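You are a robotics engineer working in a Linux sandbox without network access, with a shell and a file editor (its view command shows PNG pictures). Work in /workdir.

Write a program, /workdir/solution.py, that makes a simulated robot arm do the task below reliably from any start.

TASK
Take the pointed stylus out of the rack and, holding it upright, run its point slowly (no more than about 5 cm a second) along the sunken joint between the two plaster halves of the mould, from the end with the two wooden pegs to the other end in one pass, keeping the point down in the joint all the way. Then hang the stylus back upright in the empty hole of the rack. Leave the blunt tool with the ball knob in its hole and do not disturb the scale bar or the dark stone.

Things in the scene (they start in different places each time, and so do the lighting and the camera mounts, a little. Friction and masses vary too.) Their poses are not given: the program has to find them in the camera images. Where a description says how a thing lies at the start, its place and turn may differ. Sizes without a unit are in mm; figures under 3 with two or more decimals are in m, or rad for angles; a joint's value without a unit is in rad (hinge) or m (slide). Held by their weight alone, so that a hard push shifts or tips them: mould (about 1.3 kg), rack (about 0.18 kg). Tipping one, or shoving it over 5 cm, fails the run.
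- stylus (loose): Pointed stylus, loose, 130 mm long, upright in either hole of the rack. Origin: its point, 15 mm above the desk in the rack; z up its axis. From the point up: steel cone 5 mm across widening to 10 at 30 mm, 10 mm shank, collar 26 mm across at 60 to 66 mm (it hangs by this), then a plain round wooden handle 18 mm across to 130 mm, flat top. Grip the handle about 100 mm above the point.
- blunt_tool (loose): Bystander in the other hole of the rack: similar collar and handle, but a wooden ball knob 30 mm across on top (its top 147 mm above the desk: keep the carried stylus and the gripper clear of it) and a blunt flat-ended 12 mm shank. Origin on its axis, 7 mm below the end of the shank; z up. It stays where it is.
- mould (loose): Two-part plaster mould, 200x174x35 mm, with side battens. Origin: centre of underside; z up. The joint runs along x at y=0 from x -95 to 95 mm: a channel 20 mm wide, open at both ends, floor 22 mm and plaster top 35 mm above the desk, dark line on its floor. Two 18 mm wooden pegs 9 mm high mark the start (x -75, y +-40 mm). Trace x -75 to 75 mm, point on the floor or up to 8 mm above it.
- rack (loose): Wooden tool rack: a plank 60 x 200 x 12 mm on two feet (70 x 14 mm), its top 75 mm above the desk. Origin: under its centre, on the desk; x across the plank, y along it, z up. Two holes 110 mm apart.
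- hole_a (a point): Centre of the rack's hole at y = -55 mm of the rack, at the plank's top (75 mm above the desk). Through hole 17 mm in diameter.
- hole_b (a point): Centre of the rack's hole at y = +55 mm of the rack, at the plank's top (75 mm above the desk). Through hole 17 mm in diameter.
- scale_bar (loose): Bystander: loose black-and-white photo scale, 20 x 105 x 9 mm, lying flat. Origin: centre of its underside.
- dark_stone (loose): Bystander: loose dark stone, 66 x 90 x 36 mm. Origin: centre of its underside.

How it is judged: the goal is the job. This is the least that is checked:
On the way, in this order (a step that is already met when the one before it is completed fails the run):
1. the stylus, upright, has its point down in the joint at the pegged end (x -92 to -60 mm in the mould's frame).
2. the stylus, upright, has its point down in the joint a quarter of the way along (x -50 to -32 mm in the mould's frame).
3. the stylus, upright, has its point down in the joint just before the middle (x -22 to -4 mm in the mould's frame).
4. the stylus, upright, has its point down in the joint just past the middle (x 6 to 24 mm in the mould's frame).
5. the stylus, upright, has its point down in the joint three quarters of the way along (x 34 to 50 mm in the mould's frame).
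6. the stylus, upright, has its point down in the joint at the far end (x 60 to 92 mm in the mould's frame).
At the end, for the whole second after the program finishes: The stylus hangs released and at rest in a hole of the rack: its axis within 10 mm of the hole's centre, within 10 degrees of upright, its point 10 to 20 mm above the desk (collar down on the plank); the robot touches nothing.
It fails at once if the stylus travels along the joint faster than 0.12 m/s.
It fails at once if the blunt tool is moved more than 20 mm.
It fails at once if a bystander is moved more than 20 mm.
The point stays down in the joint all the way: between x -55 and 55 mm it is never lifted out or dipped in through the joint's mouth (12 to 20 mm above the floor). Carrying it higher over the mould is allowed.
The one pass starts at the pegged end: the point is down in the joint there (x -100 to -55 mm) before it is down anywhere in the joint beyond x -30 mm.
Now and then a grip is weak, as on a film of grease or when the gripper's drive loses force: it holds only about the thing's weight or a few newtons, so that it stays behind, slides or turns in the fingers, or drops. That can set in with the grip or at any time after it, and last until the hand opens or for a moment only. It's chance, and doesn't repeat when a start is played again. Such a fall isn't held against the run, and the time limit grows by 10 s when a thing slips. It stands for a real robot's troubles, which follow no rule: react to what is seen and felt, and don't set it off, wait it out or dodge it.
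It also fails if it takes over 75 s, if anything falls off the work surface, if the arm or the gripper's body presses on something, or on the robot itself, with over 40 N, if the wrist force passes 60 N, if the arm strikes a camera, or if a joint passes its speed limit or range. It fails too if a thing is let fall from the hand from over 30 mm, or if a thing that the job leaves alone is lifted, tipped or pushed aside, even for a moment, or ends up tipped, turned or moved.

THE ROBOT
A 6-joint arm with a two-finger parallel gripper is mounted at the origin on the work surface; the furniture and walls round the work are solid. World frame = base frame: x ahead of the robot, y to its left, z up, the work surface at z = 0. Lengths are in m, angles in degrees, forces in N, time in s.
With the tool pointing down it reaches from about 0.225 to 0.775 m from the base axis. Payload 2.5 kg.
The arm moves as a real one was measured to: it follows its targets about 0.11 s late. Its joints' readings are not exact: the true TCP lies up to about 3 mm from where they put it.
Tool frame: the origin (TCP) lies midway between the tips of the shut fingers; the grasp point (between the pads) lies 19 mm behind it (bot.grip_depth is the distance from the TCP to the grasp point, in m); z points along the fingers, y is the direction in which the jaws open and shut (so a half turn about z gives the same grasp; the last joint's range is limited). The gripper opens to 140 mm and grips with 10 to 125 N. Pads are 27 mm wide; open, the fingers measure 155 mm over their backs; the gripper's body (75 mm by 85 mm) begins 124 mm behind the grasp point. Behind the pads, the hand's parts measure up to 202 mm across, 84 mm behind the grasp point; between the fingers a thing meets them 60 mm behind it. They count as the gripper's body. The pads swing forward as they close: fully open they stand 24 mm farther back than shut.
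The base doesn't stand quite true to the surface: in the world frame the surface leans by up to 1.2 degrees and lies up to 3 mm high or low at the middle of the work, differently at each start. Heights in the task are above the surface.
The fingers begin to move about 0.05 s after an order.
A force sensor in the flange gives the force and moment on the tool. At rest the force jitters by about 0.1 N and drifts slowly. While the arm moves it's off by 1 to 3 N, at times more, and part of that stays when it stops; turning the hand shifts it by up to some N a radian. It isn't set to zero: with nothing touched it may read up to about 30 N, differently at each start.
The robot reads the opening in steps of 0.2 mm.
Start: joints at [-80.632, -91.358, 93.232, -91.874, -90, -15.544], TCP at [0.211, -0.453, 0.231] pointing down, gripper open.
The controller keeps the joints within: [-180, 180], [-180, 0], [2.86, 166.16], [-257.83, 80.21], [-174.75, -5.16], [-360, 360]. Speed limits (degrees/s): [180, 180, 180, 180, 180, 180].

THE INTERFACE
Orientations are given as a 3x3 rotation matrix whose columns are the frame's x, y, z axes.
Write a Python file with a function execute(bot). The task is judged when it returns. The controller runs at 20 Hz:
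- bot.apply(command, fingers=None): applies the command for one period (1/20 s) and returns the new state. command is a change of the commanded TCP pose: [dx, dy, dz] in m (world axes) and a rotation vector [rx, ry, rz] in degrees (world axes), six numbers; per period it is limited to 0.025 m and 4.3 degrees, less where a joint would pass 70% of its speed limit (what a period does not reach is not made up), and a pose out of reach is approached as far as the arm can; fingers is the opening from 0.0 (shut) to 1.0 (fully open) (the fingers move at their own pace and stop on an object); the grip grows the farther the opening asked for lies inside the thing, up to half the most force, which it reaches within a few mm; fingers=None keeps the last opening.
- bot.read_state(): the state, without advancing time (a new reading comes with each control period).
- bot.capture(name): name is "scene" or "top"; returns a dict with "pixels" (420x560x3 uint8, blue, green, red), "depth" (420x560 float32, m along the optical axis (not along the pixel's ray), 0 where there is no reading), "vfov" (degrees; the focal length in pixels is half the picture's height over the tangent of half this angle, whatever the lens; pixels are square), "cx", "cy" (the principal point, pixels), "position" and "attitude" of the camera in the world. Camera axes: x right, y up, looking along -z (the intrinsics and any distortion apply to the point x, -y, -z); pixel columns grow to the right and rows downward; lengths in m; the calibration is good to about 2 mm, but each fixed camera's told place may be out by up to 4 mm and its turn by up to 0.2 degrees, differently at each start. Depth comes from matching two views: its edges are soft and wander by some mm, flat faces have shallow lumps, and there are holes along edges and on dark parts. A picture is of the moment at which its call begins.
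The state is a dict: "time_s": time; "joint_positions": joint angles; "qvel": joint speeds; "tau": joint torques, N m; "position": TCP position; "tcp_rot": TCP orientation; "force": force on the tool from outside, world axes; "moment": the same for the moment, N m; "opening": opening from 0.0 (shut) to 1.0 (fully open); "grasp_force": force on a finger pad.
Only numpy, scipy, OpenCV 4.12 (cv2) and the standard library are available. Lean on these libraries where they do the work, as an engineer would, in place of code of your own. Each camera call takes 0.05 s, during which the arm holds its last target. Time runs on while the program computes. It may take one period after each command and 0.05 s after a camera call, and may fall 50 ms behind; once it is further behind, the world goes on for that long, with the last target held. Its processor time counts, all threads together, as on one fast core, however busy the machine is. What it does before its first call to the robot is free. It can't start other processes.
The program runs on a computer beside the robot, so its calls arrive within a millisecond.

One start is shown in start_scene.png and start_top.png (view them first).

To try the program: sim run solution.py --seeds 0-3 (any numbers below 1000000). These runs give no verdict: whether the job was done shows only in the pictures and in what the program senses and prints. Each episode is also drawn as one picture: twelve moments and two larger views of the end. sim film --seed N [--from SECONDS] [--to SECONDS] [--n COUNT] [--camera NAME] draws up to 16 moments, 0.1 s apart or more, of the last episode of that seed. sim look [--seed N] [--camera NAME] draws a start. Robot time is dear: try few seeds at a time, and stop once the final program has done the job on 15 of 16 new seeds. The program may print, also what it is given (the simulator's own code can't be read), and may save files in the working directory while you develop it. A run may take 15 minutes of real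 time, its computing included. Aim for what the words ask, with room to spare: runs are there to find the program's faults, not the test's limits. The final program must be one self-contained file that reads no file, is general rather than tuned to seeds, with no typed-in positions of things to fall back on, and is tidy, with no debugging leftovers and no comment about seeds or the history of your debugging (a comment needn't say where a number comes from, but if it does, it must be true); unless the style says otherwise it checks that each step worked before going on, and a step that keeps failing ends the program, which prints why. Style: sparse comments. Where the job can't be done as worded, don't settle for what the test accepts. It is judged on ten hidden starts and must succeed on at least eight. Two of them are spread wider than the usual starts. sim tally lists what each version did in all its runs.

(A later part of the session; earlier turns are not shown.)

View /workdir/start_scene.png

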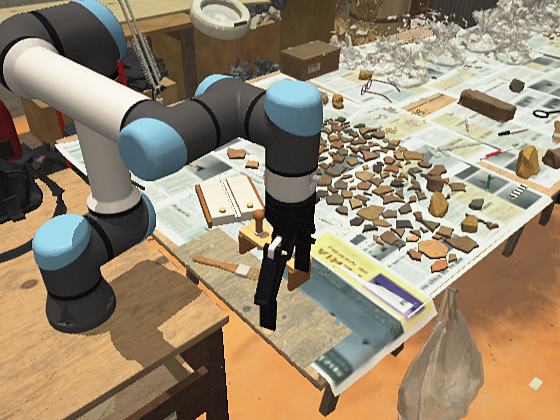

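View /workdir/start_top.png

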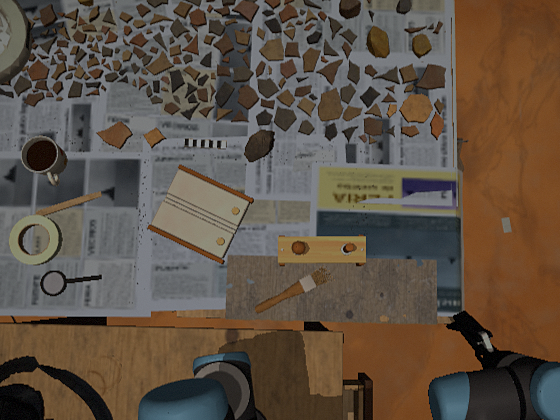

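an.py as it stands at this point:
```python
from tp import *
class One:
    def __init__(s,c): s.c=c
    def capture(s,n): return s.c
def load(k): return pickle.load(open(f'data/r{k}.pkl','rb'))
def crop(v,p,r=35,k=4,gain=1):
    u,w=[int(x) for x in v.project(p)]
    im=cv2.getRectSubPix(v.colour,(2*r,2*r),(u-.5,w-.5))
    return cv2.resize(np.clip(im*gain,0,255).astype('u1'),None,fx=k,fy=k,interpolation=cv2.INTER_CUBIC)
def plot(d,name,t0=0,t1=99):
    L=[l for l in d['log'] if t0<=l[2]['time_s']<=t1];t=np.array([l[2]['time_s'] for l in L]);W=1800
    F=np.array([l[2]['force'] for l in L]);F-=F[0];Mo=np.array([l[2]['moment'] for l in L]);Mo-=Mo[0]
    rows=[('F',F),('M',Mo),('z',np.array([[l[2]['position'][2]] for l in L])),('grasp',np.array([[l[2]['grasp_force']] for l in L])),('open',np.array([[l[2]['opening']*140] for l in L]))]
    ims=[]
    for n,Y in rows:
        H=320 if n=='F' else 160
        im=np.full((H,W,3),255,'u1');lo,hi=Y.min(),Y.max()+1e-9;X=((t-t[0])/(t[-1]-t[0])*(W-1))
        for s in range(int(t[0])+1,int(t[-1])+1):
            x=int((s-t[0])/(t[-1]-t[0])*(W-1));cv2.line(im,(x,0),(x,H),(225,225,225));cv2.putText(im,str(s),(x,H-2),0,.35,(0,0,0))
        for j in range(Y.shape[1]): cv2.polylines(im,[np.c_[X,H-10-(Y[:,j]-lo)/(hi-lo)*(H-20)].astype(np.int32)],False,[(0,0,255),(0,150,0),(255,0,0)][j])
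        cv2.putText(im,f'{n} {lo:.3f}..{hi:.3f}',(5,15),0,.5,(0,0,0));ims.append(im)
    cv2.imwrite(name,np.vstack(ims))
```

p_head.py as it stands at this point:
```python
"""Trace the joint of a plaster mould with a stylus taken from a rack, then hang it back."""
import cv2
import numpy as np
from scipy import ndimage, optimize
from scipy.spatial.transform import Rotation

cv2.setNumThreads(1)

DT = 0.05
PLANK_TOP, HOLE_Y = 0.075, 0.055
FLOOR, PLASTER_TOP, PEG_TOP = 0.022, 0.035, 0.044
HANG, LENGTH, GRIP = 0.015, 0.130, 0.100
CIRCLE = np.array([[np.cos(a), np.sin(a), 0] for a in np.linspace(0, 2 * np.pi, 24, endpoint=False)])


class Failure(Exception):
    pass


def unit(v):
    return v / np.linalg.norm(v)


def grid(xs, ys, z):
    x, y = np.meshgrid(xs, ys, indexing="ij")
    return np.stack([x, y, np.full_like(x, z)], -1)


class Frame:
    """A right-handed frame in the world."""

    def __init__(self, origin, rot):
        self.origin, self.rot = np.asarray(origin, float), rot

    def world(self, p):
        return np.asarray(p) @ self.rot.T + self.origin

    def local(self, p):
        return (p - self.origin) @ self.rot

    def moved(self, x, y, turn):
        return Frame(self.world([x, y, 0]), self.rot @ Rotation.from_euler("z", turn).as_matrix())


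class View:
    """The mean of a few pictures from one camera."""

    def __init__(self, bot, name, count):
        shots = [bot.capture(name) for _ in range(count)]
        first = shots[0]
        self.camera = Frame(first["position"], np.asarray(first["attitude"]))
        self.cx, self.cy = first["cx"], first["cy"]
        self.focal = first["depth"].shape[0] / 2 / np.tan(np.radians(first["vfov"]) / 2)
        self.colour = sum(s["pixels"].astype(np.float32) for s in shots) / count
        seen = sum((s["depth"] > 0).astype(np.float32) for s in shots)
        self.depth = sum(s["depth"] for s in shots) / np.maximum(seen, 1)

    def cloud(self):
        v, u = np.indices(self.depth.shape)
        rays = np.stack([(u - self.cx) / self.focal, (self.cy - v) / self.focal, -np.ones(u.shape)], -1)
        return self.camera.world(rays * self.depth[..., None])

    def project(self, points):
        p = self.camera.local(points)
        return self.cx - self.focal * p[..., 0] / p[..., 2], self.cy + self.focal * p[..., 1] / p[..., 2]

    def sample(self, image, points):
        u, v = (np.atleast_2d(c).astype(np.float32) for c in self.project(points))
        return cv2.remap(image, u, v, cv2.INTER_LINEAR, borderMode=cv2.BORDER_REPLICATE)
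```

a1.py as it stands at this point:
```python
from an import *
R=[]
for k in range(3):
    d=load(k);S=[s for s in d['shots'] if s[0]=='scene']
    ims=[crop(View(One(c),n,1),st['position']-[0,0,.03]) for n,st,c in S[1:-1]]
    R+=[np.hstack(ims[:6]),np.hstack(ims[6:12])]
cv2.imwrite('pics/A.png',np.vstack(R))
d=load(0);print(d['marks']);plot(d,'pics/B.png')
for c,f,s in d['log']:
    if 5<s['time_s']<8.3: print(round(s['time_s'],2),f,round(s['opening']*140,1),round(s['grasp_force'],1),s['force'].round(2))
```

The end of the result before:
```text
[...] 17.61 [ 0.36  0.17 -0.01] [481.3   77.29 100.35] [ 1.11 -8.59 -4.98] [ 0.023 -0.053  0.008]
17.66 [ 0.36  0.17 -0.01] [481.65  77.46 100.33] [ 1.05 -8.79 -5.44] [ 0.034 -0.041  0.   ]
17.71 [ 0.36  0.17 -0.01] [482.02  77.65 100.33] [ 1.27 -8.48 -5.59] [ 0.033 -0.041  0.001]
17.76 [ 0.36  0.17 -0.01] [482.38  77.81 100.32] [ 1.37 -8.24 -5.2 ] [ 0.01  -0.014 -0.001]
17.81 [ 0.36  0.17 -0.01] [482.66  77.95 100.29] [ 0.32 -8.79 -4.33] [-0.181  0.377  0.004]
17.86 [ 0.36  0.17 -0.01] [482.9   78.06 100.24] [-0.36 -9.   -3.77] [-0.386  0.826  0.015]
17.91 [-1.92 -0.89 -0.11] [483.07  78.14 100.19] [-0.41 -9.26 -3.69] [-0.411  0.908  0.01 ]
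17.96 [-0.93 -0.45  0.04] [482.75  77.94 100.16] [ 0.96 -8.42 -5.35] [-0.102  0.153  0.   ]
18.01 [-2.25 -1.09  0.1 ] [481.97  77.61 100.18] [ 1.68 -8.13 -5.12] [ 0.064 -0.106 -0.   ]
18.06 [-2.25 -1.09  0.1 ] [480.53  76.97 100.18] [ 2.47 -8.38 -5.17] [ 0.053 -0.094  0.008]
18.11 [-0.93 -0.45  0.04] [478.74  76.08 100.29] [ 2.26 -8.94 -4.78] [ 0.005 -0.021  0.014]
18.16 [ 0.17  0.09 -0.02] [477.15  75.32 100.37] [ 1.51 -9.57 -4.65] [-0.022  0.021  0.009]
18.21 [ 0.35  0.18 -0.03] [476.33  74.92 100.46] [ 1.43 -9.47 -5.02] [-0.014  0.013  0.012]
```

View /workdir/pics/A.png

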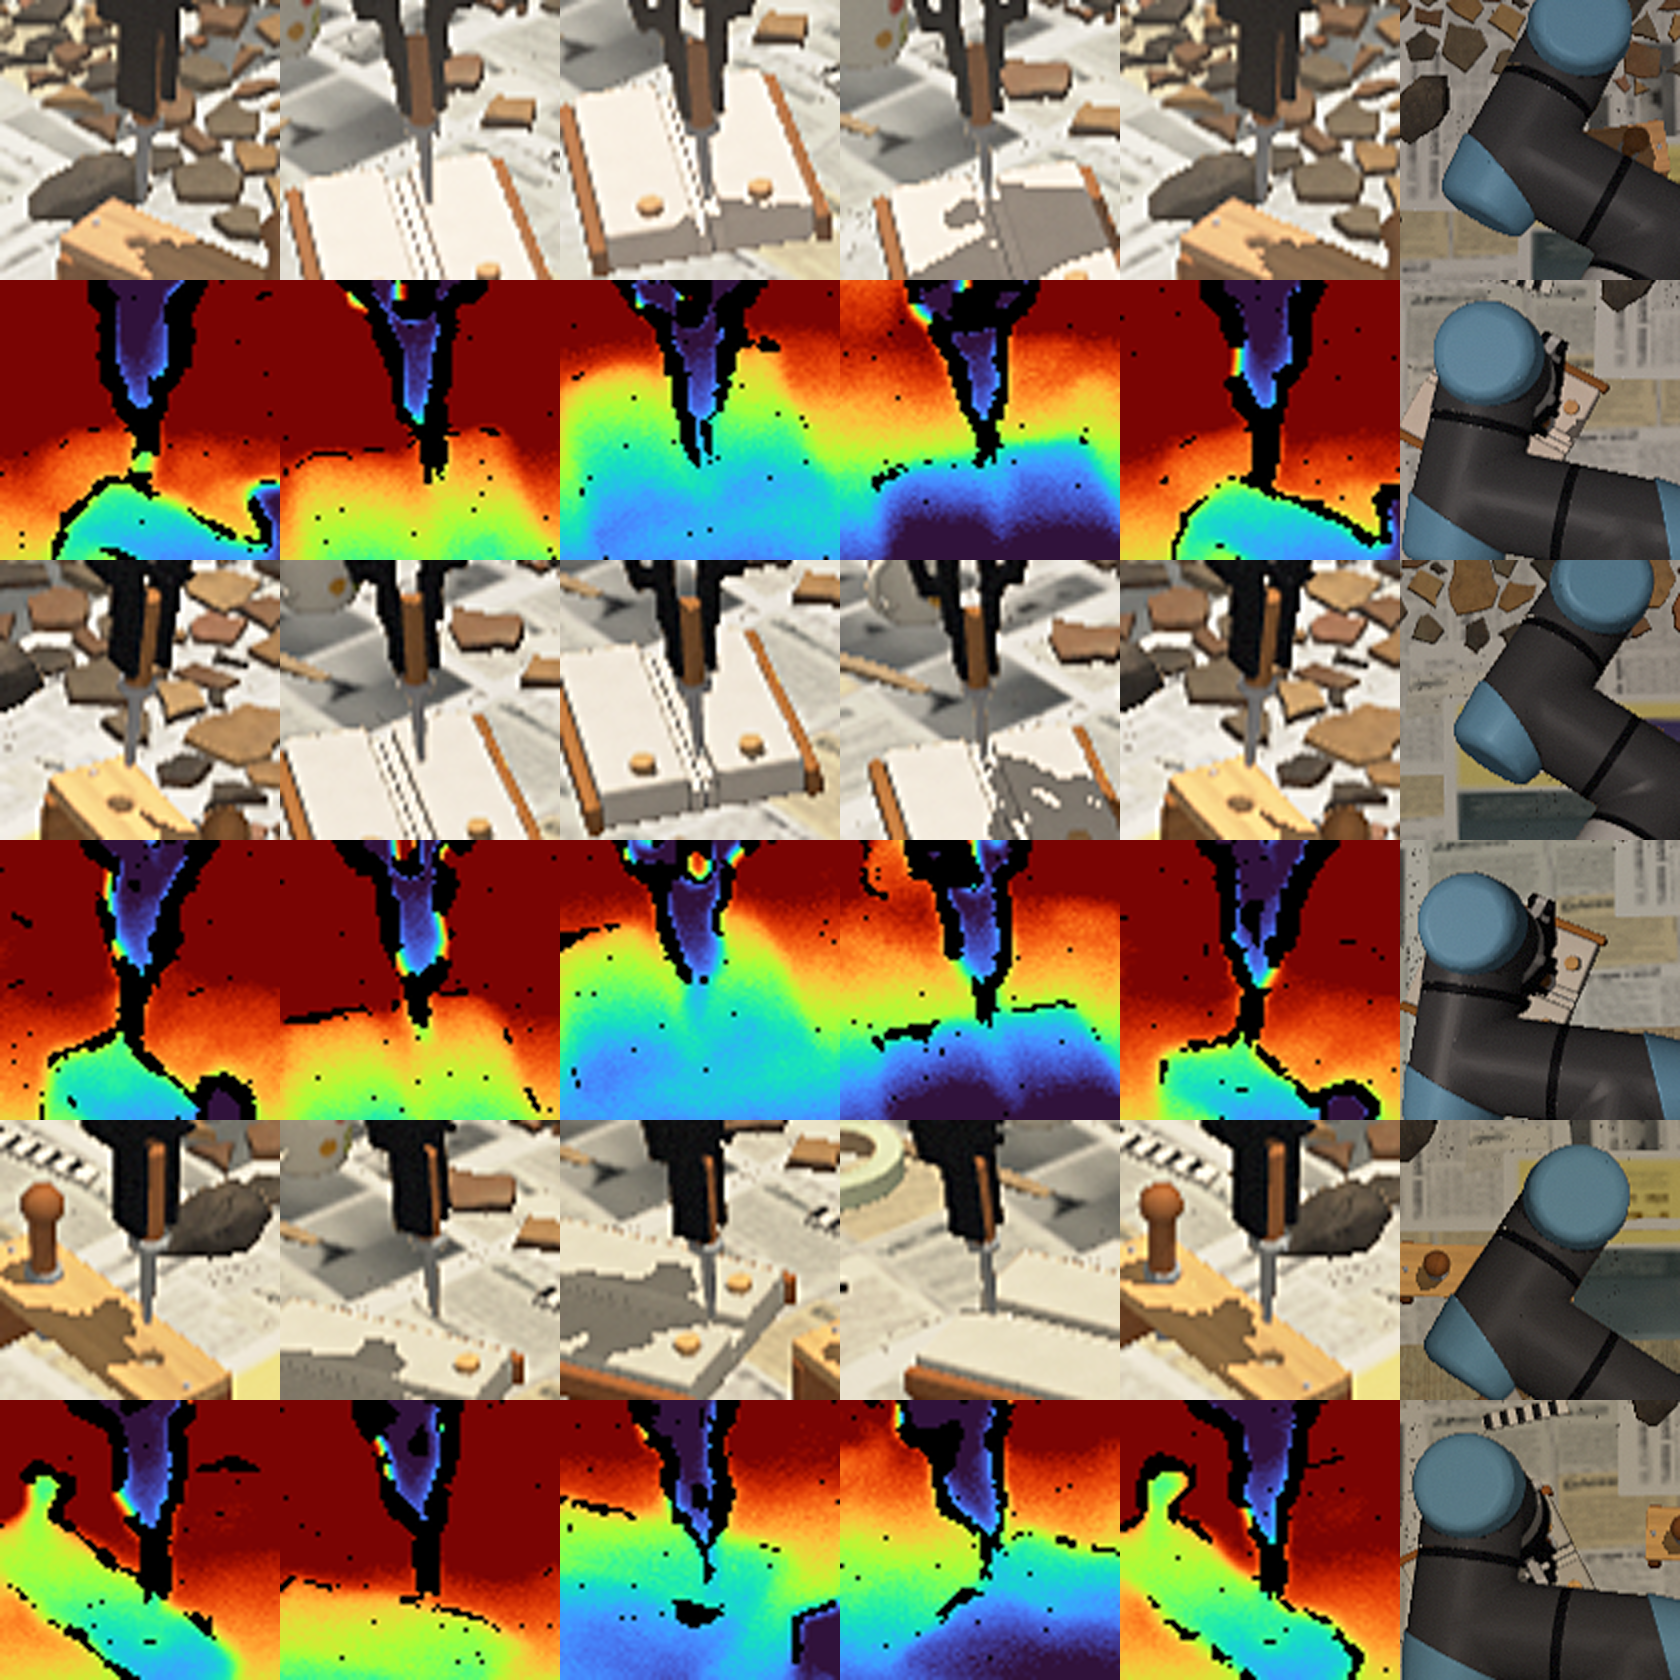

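```bash
cd /workdir; cat > p_see.py <<'E'

def radius(h):
    """Radius of the stylus at a distance from its point."""
    return np.interp(h, [0, 0.03, 0.0595, 0.06, 0.066, 0.0665], [0.0025, 0.005, 0.005, 0.013, 0.013, 0.009])


def materials(view, background):
    """Per pixel, the evidence for wood and for steel that was not there in the background picture."""
    log = np.log(view.colour + 8)
    change = log - np.log(background.colour + 8)
    fresh = np.clip(np.abs(change).max(-1) / 0.15 - 0.25, 0, 1)
    light = log - np.log(view.white + 8)
    warmth, brightness = light[..., 2] - light[..., 0], light.max(-1)
    black = np.clip((-1.3 - brightness) / 0.25, 0, 1)
    wood = np.clip((warmth - 0.25) / 0.3, 0, 1)
    steel = np.clip((0.25 - warmth) / 0.2, 0, 1)
    return (1 - black) * fresh * wood, (1 - black) * fresh * steel, black


def stylus_scores(view, evidence, points, axes):
    """How well a stylus with each of the given points and axes explains the evidence."""
    wood, steel, black = evidence
    h = np.arange(0.002, LENGTH, 0.004)
    u, v = view.project(points)
    du, dv = np.array(view.project(points + 0.1 * axes)) - (u, v)
    scale = view.focal / -view.camera.local(points[0])[2] / np.hypot(du, dv)
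    frames = np.column_stack([u, v, du * 10, dv * 10, -dv * scale, du * scale]).astype(np.float32)

    def total(image, along, across):
        basis = np.array([np.ones_like(along), along, across], np.float32)
        return cv2.remap(image, frames[:, 0::2] @ basis, frames[:, 1::2] @ basis, cv2.INTER_LINEAR).sum(1)

    score = 0
    for image, part in ((steel, h[h < 0.066]), (wood, h[h > 0.066])):
        along, r = np.tile(part, 2), np.tile(radius(part), 2)
        side = np.repeat([-1, 1], len(part))
        score += total(image - 0.3 * (1 - black), along, side * r * 0.55)
        score -= 0.6 * total(image, along, side * (r + 0.004))
    return score / (2 * len(h))


def find_in_hand(view, background, hand, point, axis):
    """The held stylus's point and axis in the tool frame, which may have slid or turned between the pads."""
    pivot = point + GRIP * axis
    turn, slide, shift = (a.ravel() for a in np.meshgrid(
        np.radians(np.arange(-45, 46, 1.5)), np.arange(-0.02, 0.05, 0.002), np.arange(-0.006, 0.007, 0.002)))
    axes = Rotation.from_euler("y", turn[:, None]).apply(axis)
    points = pivot + shift[:, None] * np.cross([0, 1, 0], axis) - (GRIP + slide[:, None]) * axes
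    scores = stylus_scores(view, materials(view, background), hand.world(points), axes @ hand.rot.T)
    best = np.argmax(scores - 0.1 * np.abs(turn) - 1.0 * np.abs(slide) - 2 * np.abs(shift))
    DEBUG['fit']=np.round([scores[best],np.degrees(turn[best]),slide[best]*1e3,shift[best]*1e3],2)
    return points[best], axes[best], scores[best]

E
python3 - <<'E'
s=open('/workdir/p_head.py').read()
s=s.replace("""        self.depth = sum(s["depth"] for s in shots) / np.maximum(seen, 1)
""","""        self.depth = sum(s["depth"] for s in shots) / np.maximum(seen, 1)
        pixels = self.colour[::4, ::4].reshape(-1, 3)
        blue = pixels[:, 0]
        self.white = pixels[(blue >= np.percentile(blue, 80)) & (blue <= np.percentile(blue, 95))].mean(0)
""")
open('/workdir/p_head.py','w').write(s)
E
cat > a3.py <<'E'
from an import *
exec(open('p_see.py').read())
R=[]
for k in range(3):
    d=load(k);S=[s for s in d['shots'] if s[0]=='scene']
    a=[];b=[]
    for i,j in ((4,8),(5,2),(6,2),(8,2),(10,2),(11,8)):
        n,st,c=S[i];v=View(One(c),n,1);bg=View(One(S[j][2]),n,1);hand=Frame(st['position'],st['tcp_rot']);p=st['position']-[0,0,.03]
        out=[]
        for sl,tu in((0,0),(.025,0),(.01,20),(-.01,-10)):
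            ax=Rotation.from_euler('y',tu,degrees=True).apply([0,0,-1.]);t=time.time()
            P,A,s=find_in_hand(v,bg,hand,np.array([0,0,-.019])-(.1-sl)*ax,ax);out.append((P[[0,2]]*1e3).round(0).tolist()+[round(np.degrees(A[0]))])
        print(k,i,round(s,2),out,round(time.time()-t,2))
        a.append(crop(v,p));w,s,bl=materials(v,bg);v.colour=np.dstack([s,bl*.5,w]).astype('f4')*255;b.append(crop(v,p))
    R+=[np.hstack(a),np.hstack(b)]
cv2.imwrite('pics/A.png',np.vstack(R))
E
python3 a3.py
```

View /workdir/pics/A.png

```text
0 4 0.33 [[-3.0, 83.0, 3], [-3.0, 82.0, 3], [-3.0, 83.0, 2], [-2.0, 81.0, 2]] 0.06
0 5 0.52 [[-4.0, 81.0, 4], [-6.0, 82.0, 4], [-6.0, 81.0, 4], [-9.0, 83.0, 7]] 0.05
0 6 0.51 [[-5.0, 83.0, 3], [-7.0, 84.0, 3], [-5.0, 82.0, 2], [-11.0, 84.0, 7]] 0.05
0 8 0.51 [[-8.0, 83.0, 4], [-8.0, 84.0, 4], [-9.0, 85.0, 4], [-11.0, 84.0, 7]] 0.05
0 10 0.4 [[-5.0, 83.0, 3], [-5.0, 82.0, 3], [-3.0, 81.0, 2], [-9.0, 83.0, 7]] 0.05
0 11 0.32 [[-3.0, 83.0, 3], [-3.0, 82.0, 3], [-3.0, 81.0, 2], [-2.0, 81.0, 2]] 0.05
1 4 0.38 [[-9.0, 83.0, 3], [-9.0, 84.0, 1], [-10.0, 84.0, 2], [-10.0, 88.0, 2]] 0.06
1 5 0.47 [[-26.0, 91.0, 10], [-28.0, 94.0, 9], [-27.0, 94.0, 8], [-26.0, 92.0, 10]] 0.05
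1 6 0.58 [[-33.0, 92.0, 13], [-32.0, 94.0, 10], [-30.0, 94.0, 10], [-28.0, 92.0, 11]] 0.05
1 8 0.57 [[-30.0, 93.0, 12], [-32.0, 94.0, 10], [-30.0, 94.0, 10], [-28.0, 92.0, 11]] 0.05
1 10 0.48 [[-38.0, 90.0, 16], [-35.0, 91.0, 12], [-33.0, 91.0, 11], [-34.0, 90.0, 14]] 0.05
1 11 0.37 [[-9.0, 83.0, 3], [-11.0, 86.0, 3], [-10.0, 84.0, 2], [-11.0, 88.0, 4]] 0.06
2 4 0.41 [[4.0, 75.0, 0], [4.0, 76.0, 0], [6.0, 75.0, -2], [5.0, 76.0, 0]] 0.05
2 5 0.36 [[4.0, 75.0, 1], [3.0, 74.0, 1], [6.0, 75.0, -2], [5.0, 76.0, 0]] 0.06
2 6 0.39 [[4.0, 75.0, 1], [3.0, 74.0, 1], [6.0, 73.0, -2], [5.0, 74.0, 0]] 0.05
2 8 0.33 [[4.0, 75.0, 1], [3.0, 76.0, 1], [6.0, 75.0, -2], [3.0, 76.0, 1]] 0.05
2 10 0.44 [[4.0, 77.0, 0], [4.0, 76.0, 0], [6.0, 75.0, -2], [5.0, 76.0, 0]] 0.05
2 11 0.41 [[4.0, 77.0, 0], [5.0, 76.0, -1], [6.0, 75.0, -2], [5.0, 76.0, 0]] 0.05
```

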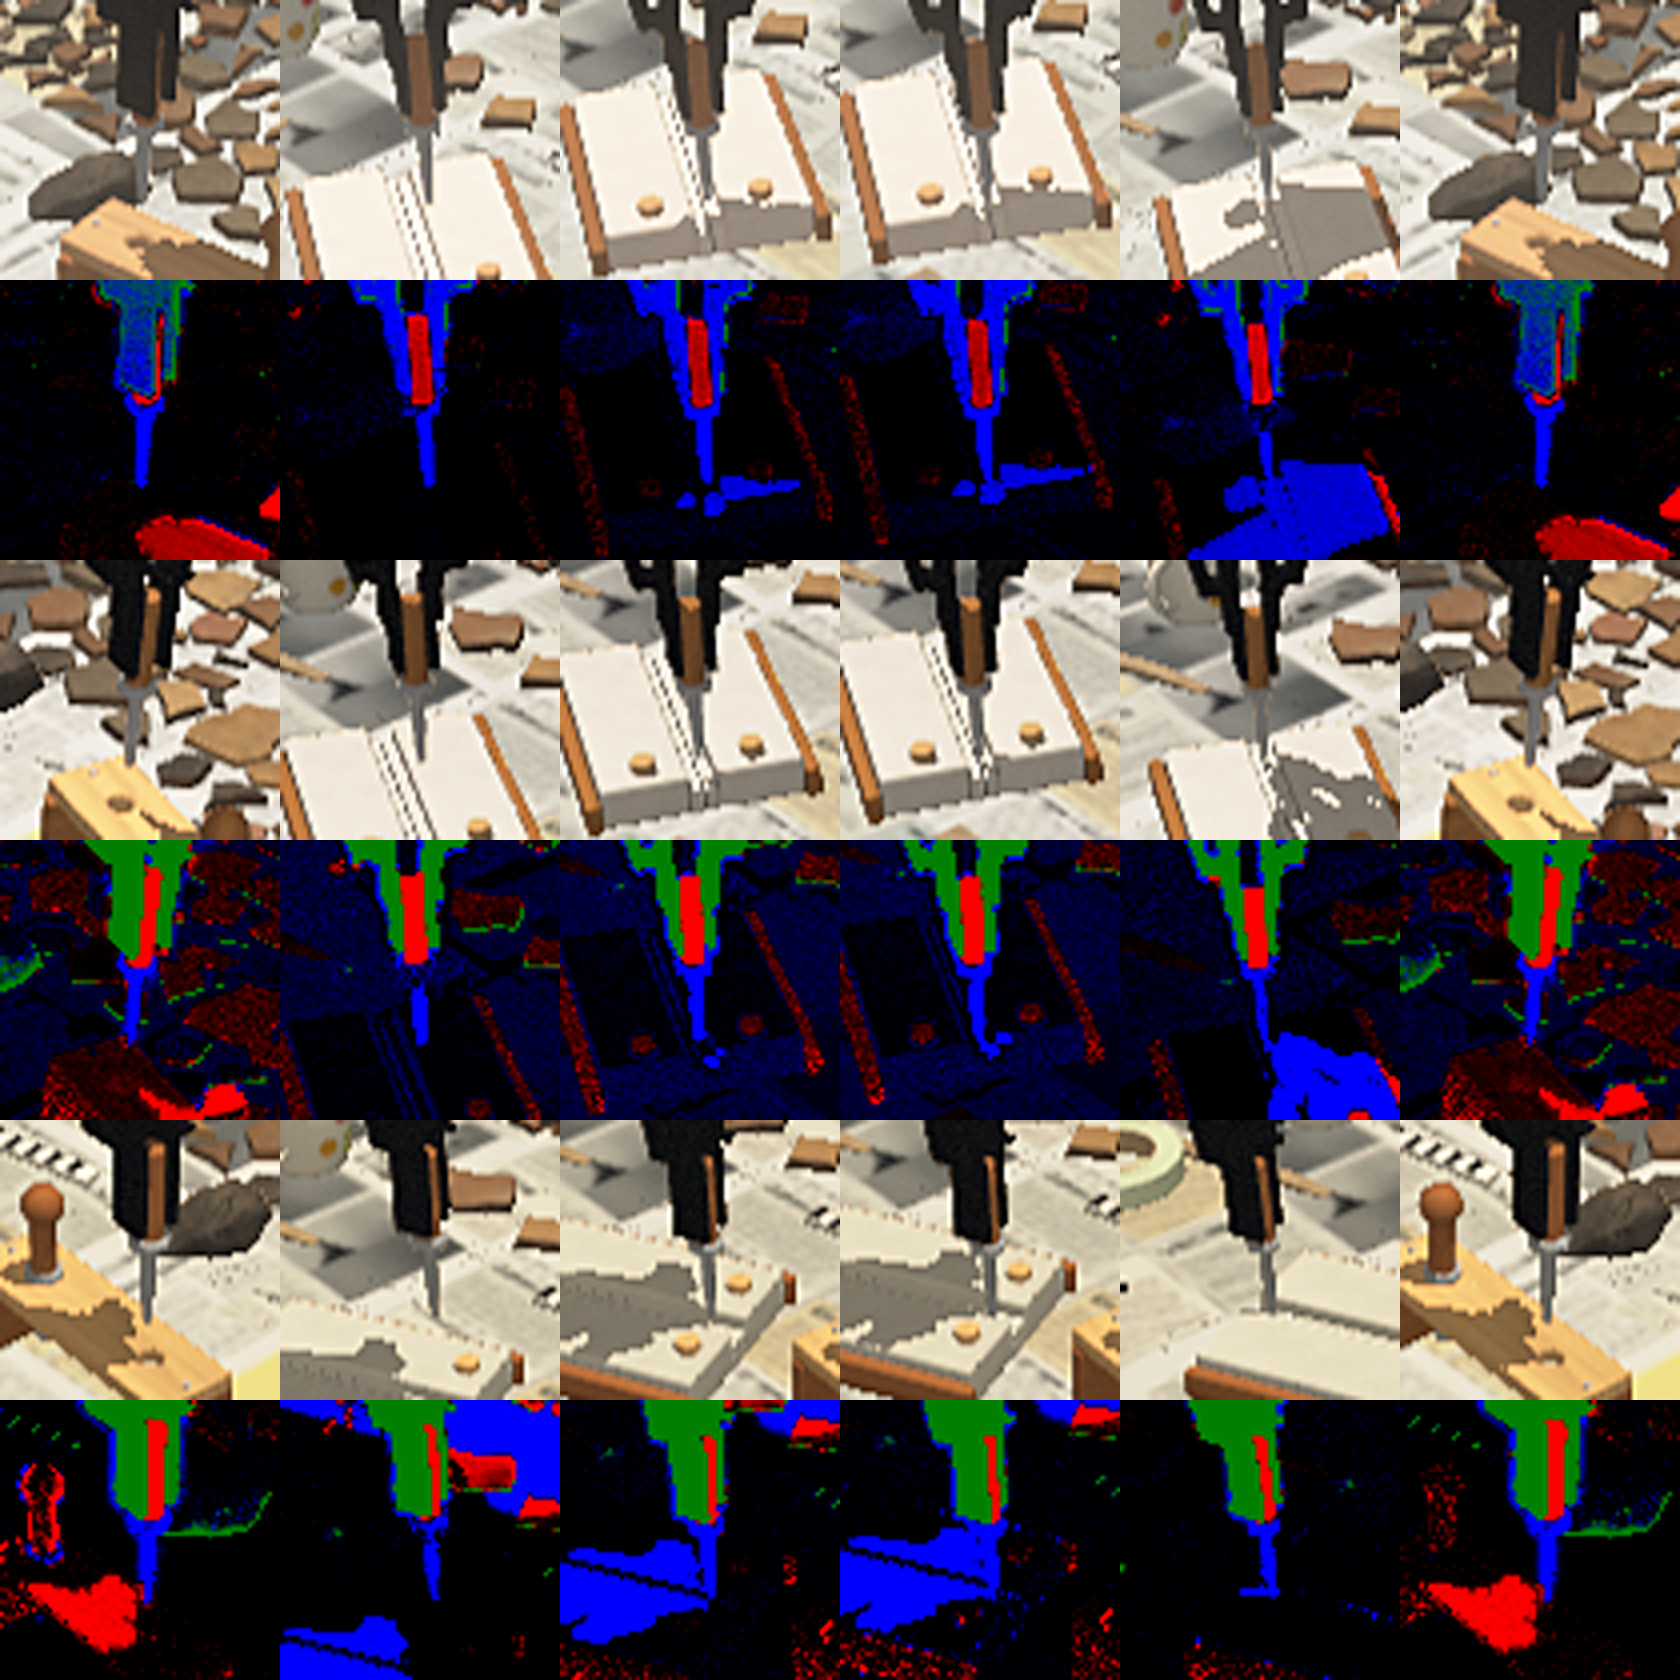

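```bash
cd /workdir; cat > p_see.py <<'E'

def radius(h):
    """Radius of the stylus at a distance from its point."""
    return np.interp(h, [0, 0.03, 0.0595, 0.06, 0.066, 0.0665], [0.0025, 0.005, 0.005, 0.013, 0.013, 0.009])


def materials(view, background):
    """Per pixel, the evidence for wood and steel that the background picture lacks, and for black."""
    log = np.log(view.colour + 8)
    change = log - np.log(background.colour + 8)
    change -= np.median(change[::4, ::4], (0, 1))
    fresh = np.clip(np.maximum.reduce(cv2.split(np.abs(change))) / 0.15 - 0.35, 0, 1)
    blue, _, red = cv2.split(log - np.log(view.white + 8))
    wood = np.clip((red - blue - 0.25) / 0.3, 0, 1)
    steel = np.clip((0.25 - red + blue) / 0.2, 0, 1)
    black = np.clip((-0.9 - red) / 0.2, 0, 1) * np.clip((0.6 - red + blue) / 0.2, 0, 1)
    return (1 - black) * fresh * wood, (1 - black) * fresh * steel, black


def stylus_scores(view, evidence, points, axes):
    """How well a stylus with each of the given points and axes explains the evidence."""
    wood, steel, black = evidence
    h = np.arange(0.002, LENGTH, 0.004)
    u, v = view.project(points)
    du, dv = np.array(view.project(points + 0.1 * axes)) - (u, v)
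    scale = view.focal / -view.camera.local(points[0])[2] / np.hypot(du, dv)
    frames = np.column_stack([u, v, du * 10, dv * 10, -dv * scale, du * scale]).astype(np.float32)

    def total(image, along, across):
        basis = np.array([np.ones_like(along), along, across], np.float32)
        return cv2.remap(image, frames[:, 0::2] @ basis, frames[:, 1::2] @ basis, cv2.INTER_LINEAR).sum(1)

    score = 0
    for image, part in ((steel, h[h < 0.066]), (wood, h[h > 0.066])):
        along, r = np.tile(part, 2), np.tile(radius(part), 2)
        side = np.repeat([-1, 1], len(part))
        score += total(image - 0.3 * (1 - black), along, side * r * 0.55)
        score -= 0.6 * total(image, along, side * (r + 0.004))
    return score / (2 * len(h))


def align_to_fingers(view, evidence, hand):
    """Shift the view's principal point so that the fingertips appear where the arm puts them."""
    wood, _, black = evidence
    corners = [[x, y, z] for x in (-0.0135, 0.0135) for y in (-0.0165, 0.0165) for z in (-0.035, 0)]
    outline = np.column_stack(view.project(hand.world(corners)))
    sides = spatial.ConvexHull(outline).equations
    u, v = np.round(outline.mean(0)).astype(int)
    if not (20 <= u < black.shape[1] - 20 and 20 <= v < black.shape[0] - 20):
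        return
    rows, cols = (a.ravel() for a in np.mgrid[v - 18:v + 19, u - 18:u + 19])
    weight = (2 * black + wood - 1)[rows, cols]
    beyond = np.column_stack([cols, rows]) @ sides[:, :2].T + sides[:, 2]
    steps = np.arange(-4, 4.1, 0.33)
    shifts = grid(steps, steps, 0)[..., :2].reshape(-1, 2)
    scores = [np.clip(0.5 - (beyond - sides[:, :2] @ s).max(1), 0, 1) @ weight - 0.3 * s @ s for s in shifts]
    du, dv = shifts[np.argmax(scores)]
    DEBUG['align']=(round(du,1),round(dv,1))
    view.cx, view.cy = view.cx + du, view.cy + dv


def find_in_hand(view, background, hand, point, axis, pivot):
    """The held stylus's point and axis in the tool frame, or None if it is not seen to have moved."""
    evidence = materials(view, background)
    align_to_fingers(view, evidence, hand)
    turn, slide, shift = (a.ravel() for a in np.meshgrid(
        np.radians(np.arange(-45, 46, 1.5)), np.arange(-0.02, 0.05, 0.002), np.arange(-0.008, 0.009, 0.002)))
    axes = Rotation.from_euler("y", turn[:, None]).apply(axis)
    points = point + pivot * axis + shift[:, None] * np.cross([0, 1, 0], axis) - (pivot + slide[:, None]) * axes
    scores = stylus_scores(view, evidence, hand.world(points), axes @ hand.rot.T)
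    scores -= 0.1 * np.abs(turn) + np.abs(slide) + 2 * np.abs(shift)
    best = np.argmax(scores)
    unmoved = scores[(np.abs(turn) < 0.03) & (np.abs(slide) < 0.005)].max()
    DEBUG['fit']=np.round([scores[best],unmoved,np.degrees(turn[best]),slide[best]*1e3,shift[best]*1e3],2).tolist()
    return points[best], axes[best], scores[best], unmoved

E
sed -i 's/import ndimage, optimize/import ndimage, optimize, spatial/' p_head.py
python3 - <<'E'
s=open('/workdir/a3.py').read()
s=s.replace("P,A,s=find_in_hand(v,bg,hand,np.array([0,0,-.019])-(.1-sl)*ax,ax);","v=View(One(c),n,1);P,A,s,un=find_in_hand(v,bg,hand,np.array([0,0,-.019])-(.1-sl)*ax,ax,.1-sl);out.append(round(float(s-un),2));")
s=s.replace("round(s,2),out","round(s,2),DEBUG['align'],out")
open('/workdir/a3.py','w').write(s)
E
OMP_NUM_THREADS=1 python3 a3.py
```

```text
0 4 0.36 (np.float64(-0.0), np.float64(-2.7)) [0.06, [-2.0, 89.0, 3], 0.21, [-2.0, 90.0, 3], 0.43, [-1.0, 90.0, 2], 0.16, [-4.0, 91.0, 4]] 0.13
0 5 0.5 (np.float64(-0.0), np.float64(-4.0)) [0.11, [-15.0, 98.0, 7], 0.38, [-12.0, 97.0, 6], 0.36, [-14.0, 98.0, 7], 0.02, [-14.0, 98.0, 7]] 0.13
0 6 0.5 (np.float64(-0.4), np.float64(-4.0)) [0.1, [-6.0, 97.0, 3], 0.38, [-6.0, 96.0, 3], 0.36, [-5.0, 95.0, 2], 0.0, [-7.0, 95.0, 5]] 0.12
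0 8 0.48 (np.float64(-0.7), np.float64(-4.0)) [0.06, [-1.0, 93.0, 4], 0.37, [0.0, 92.0, 3], 0.33, [-1.0, 94.0, 2], 0.0, [-3.0, 92.0, 5]] 0.13
0 10 0.4 (np.float64(-0.4), np.float64(-3.7)) [0.04, [-3.0, 95.0, 1], 0.34, [-3.0, 96.0, 1], 0.26, [-2.0, 95.0, 1], 0.01, [-5.0, 94.0, 5]] 0.12
0 11 0.36 (np.float64(-0.0), np.float64(-2.7)) [0.06, [-2.0, 89.0, 3], 0.2, [-2.0, 90.0, 3], 0.42, [-1.0, 90.0, 2], 0.16, [-4.0, 89.0, 4]] 0.12
1 4 0.38 (np.float64(-2.0), np.float64(-2.3)) [0.0, [2.0, 87.0, 0], 0.18, [2.0, 88.0, 0], 0.35, [4.0, 87.0, -2], 0.16, [-1.0, 90.0, 2]] 0.1
1 5 0.52 (np.float64(-2.0), np.float64(-3.0)) [0.02, [0.0, 91.0, 3], 0.3, [-3.0, 92.0, 4], 0.26, [-1.0, 92.0, 2], 0.03, [-2.0, 92.0, 4]] 0.11
1 6 0.59 (np.float64(-2.0), np.float64(-4.0)) [0.05, [2.0, 93.0, 0], 0.38, [4.0, 92.0, 0], 0.36, [3.0, 92.0, 0], 0.01, [-3.0, 94.0, 5]] 0.1
1 8 0.57 (np.float64(-2.3), np.float64(-4.0)) [0.03, [8.0, 91.0, 0], 0.39, [8.0, 90.0, 0], 0.35, [8.0, 88.0, 0], 0.05, [6.0, 92.0, 1]] 0.1
1 10 0.48 (np.float64(-2.0), np.float64(-3.3)) [0.02, [6.0, 89.0, 0], 0.34, [6.0, 88.0, 0], 0.27, [8.0, 90.0, -2], 0.03, [5.0, 90.0, 0]] 0.11
1 11 0.37 (np.float64(-2.0), np.float64(-2.0)) [0.0, [2.0, 85.0, 0], 0.16, [2.0, 84.0, 0], 0.35, [4.0, 85.0, -2], 0.14, [-1.0, 88.0, 2]] 0.11
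2 4 0.38 (np.float64(-0.0), np.float64(-1.4)) [0.0, [4.0, 81.0, 0], 0.12, [4.0, 80.0, 0], 0.38, [5.0, 80.0, 0], 0.26, [5.0, 80.0, 0]] 0.12
2 5 0.34 (np.float64(0.3), np.float64(-2.0)) [0.0, [4.0, 83.0, 0], 0.14, [4.0, 82.0, 0], 0.41, [2.0, 82.0, 1], 0.35, [2.0, 84.0, 1]] 0.11
2 6 0.34 (np.float64(-0.4), np.float64(-2.0)) [0.0, [6.0, 81.0, 0], 0.13, [6.0, 80.0, 0], 0.43, [4.0, 81.0, 1], 0.27, [4.0, 82.0, 1]] 0.11
2 8 0.28 (np.float64(-0.0), np.float64(-1.7)) [0.0, [3.0, 81.0, 1], 0.1, [3.0, 80.0, 1], 0.37, [4.0, 81.0, 1], 0.2, [2.0, 82.0, 2]] 0.11
2 10 0.38 (np.float64(-0.0), np.float64(-1.4)) [0.0, [4.0, 81.0, 0], 0.13, [4.0, 80.0, 0], 0.44, [5.0, 80.0, 0], 0.29, [2.0, 82.0, 2]] 0.11
2 11 0.38 (np.float64(-0.0), np.float64(-1.4)) [0.0, [4.0, 81.0, 0], 0.12, [4.0, 80.0, 0], 0.37, [5.0, 80.0, -2], 0.26, [5.0, 80.0, 0]] 0.1
```

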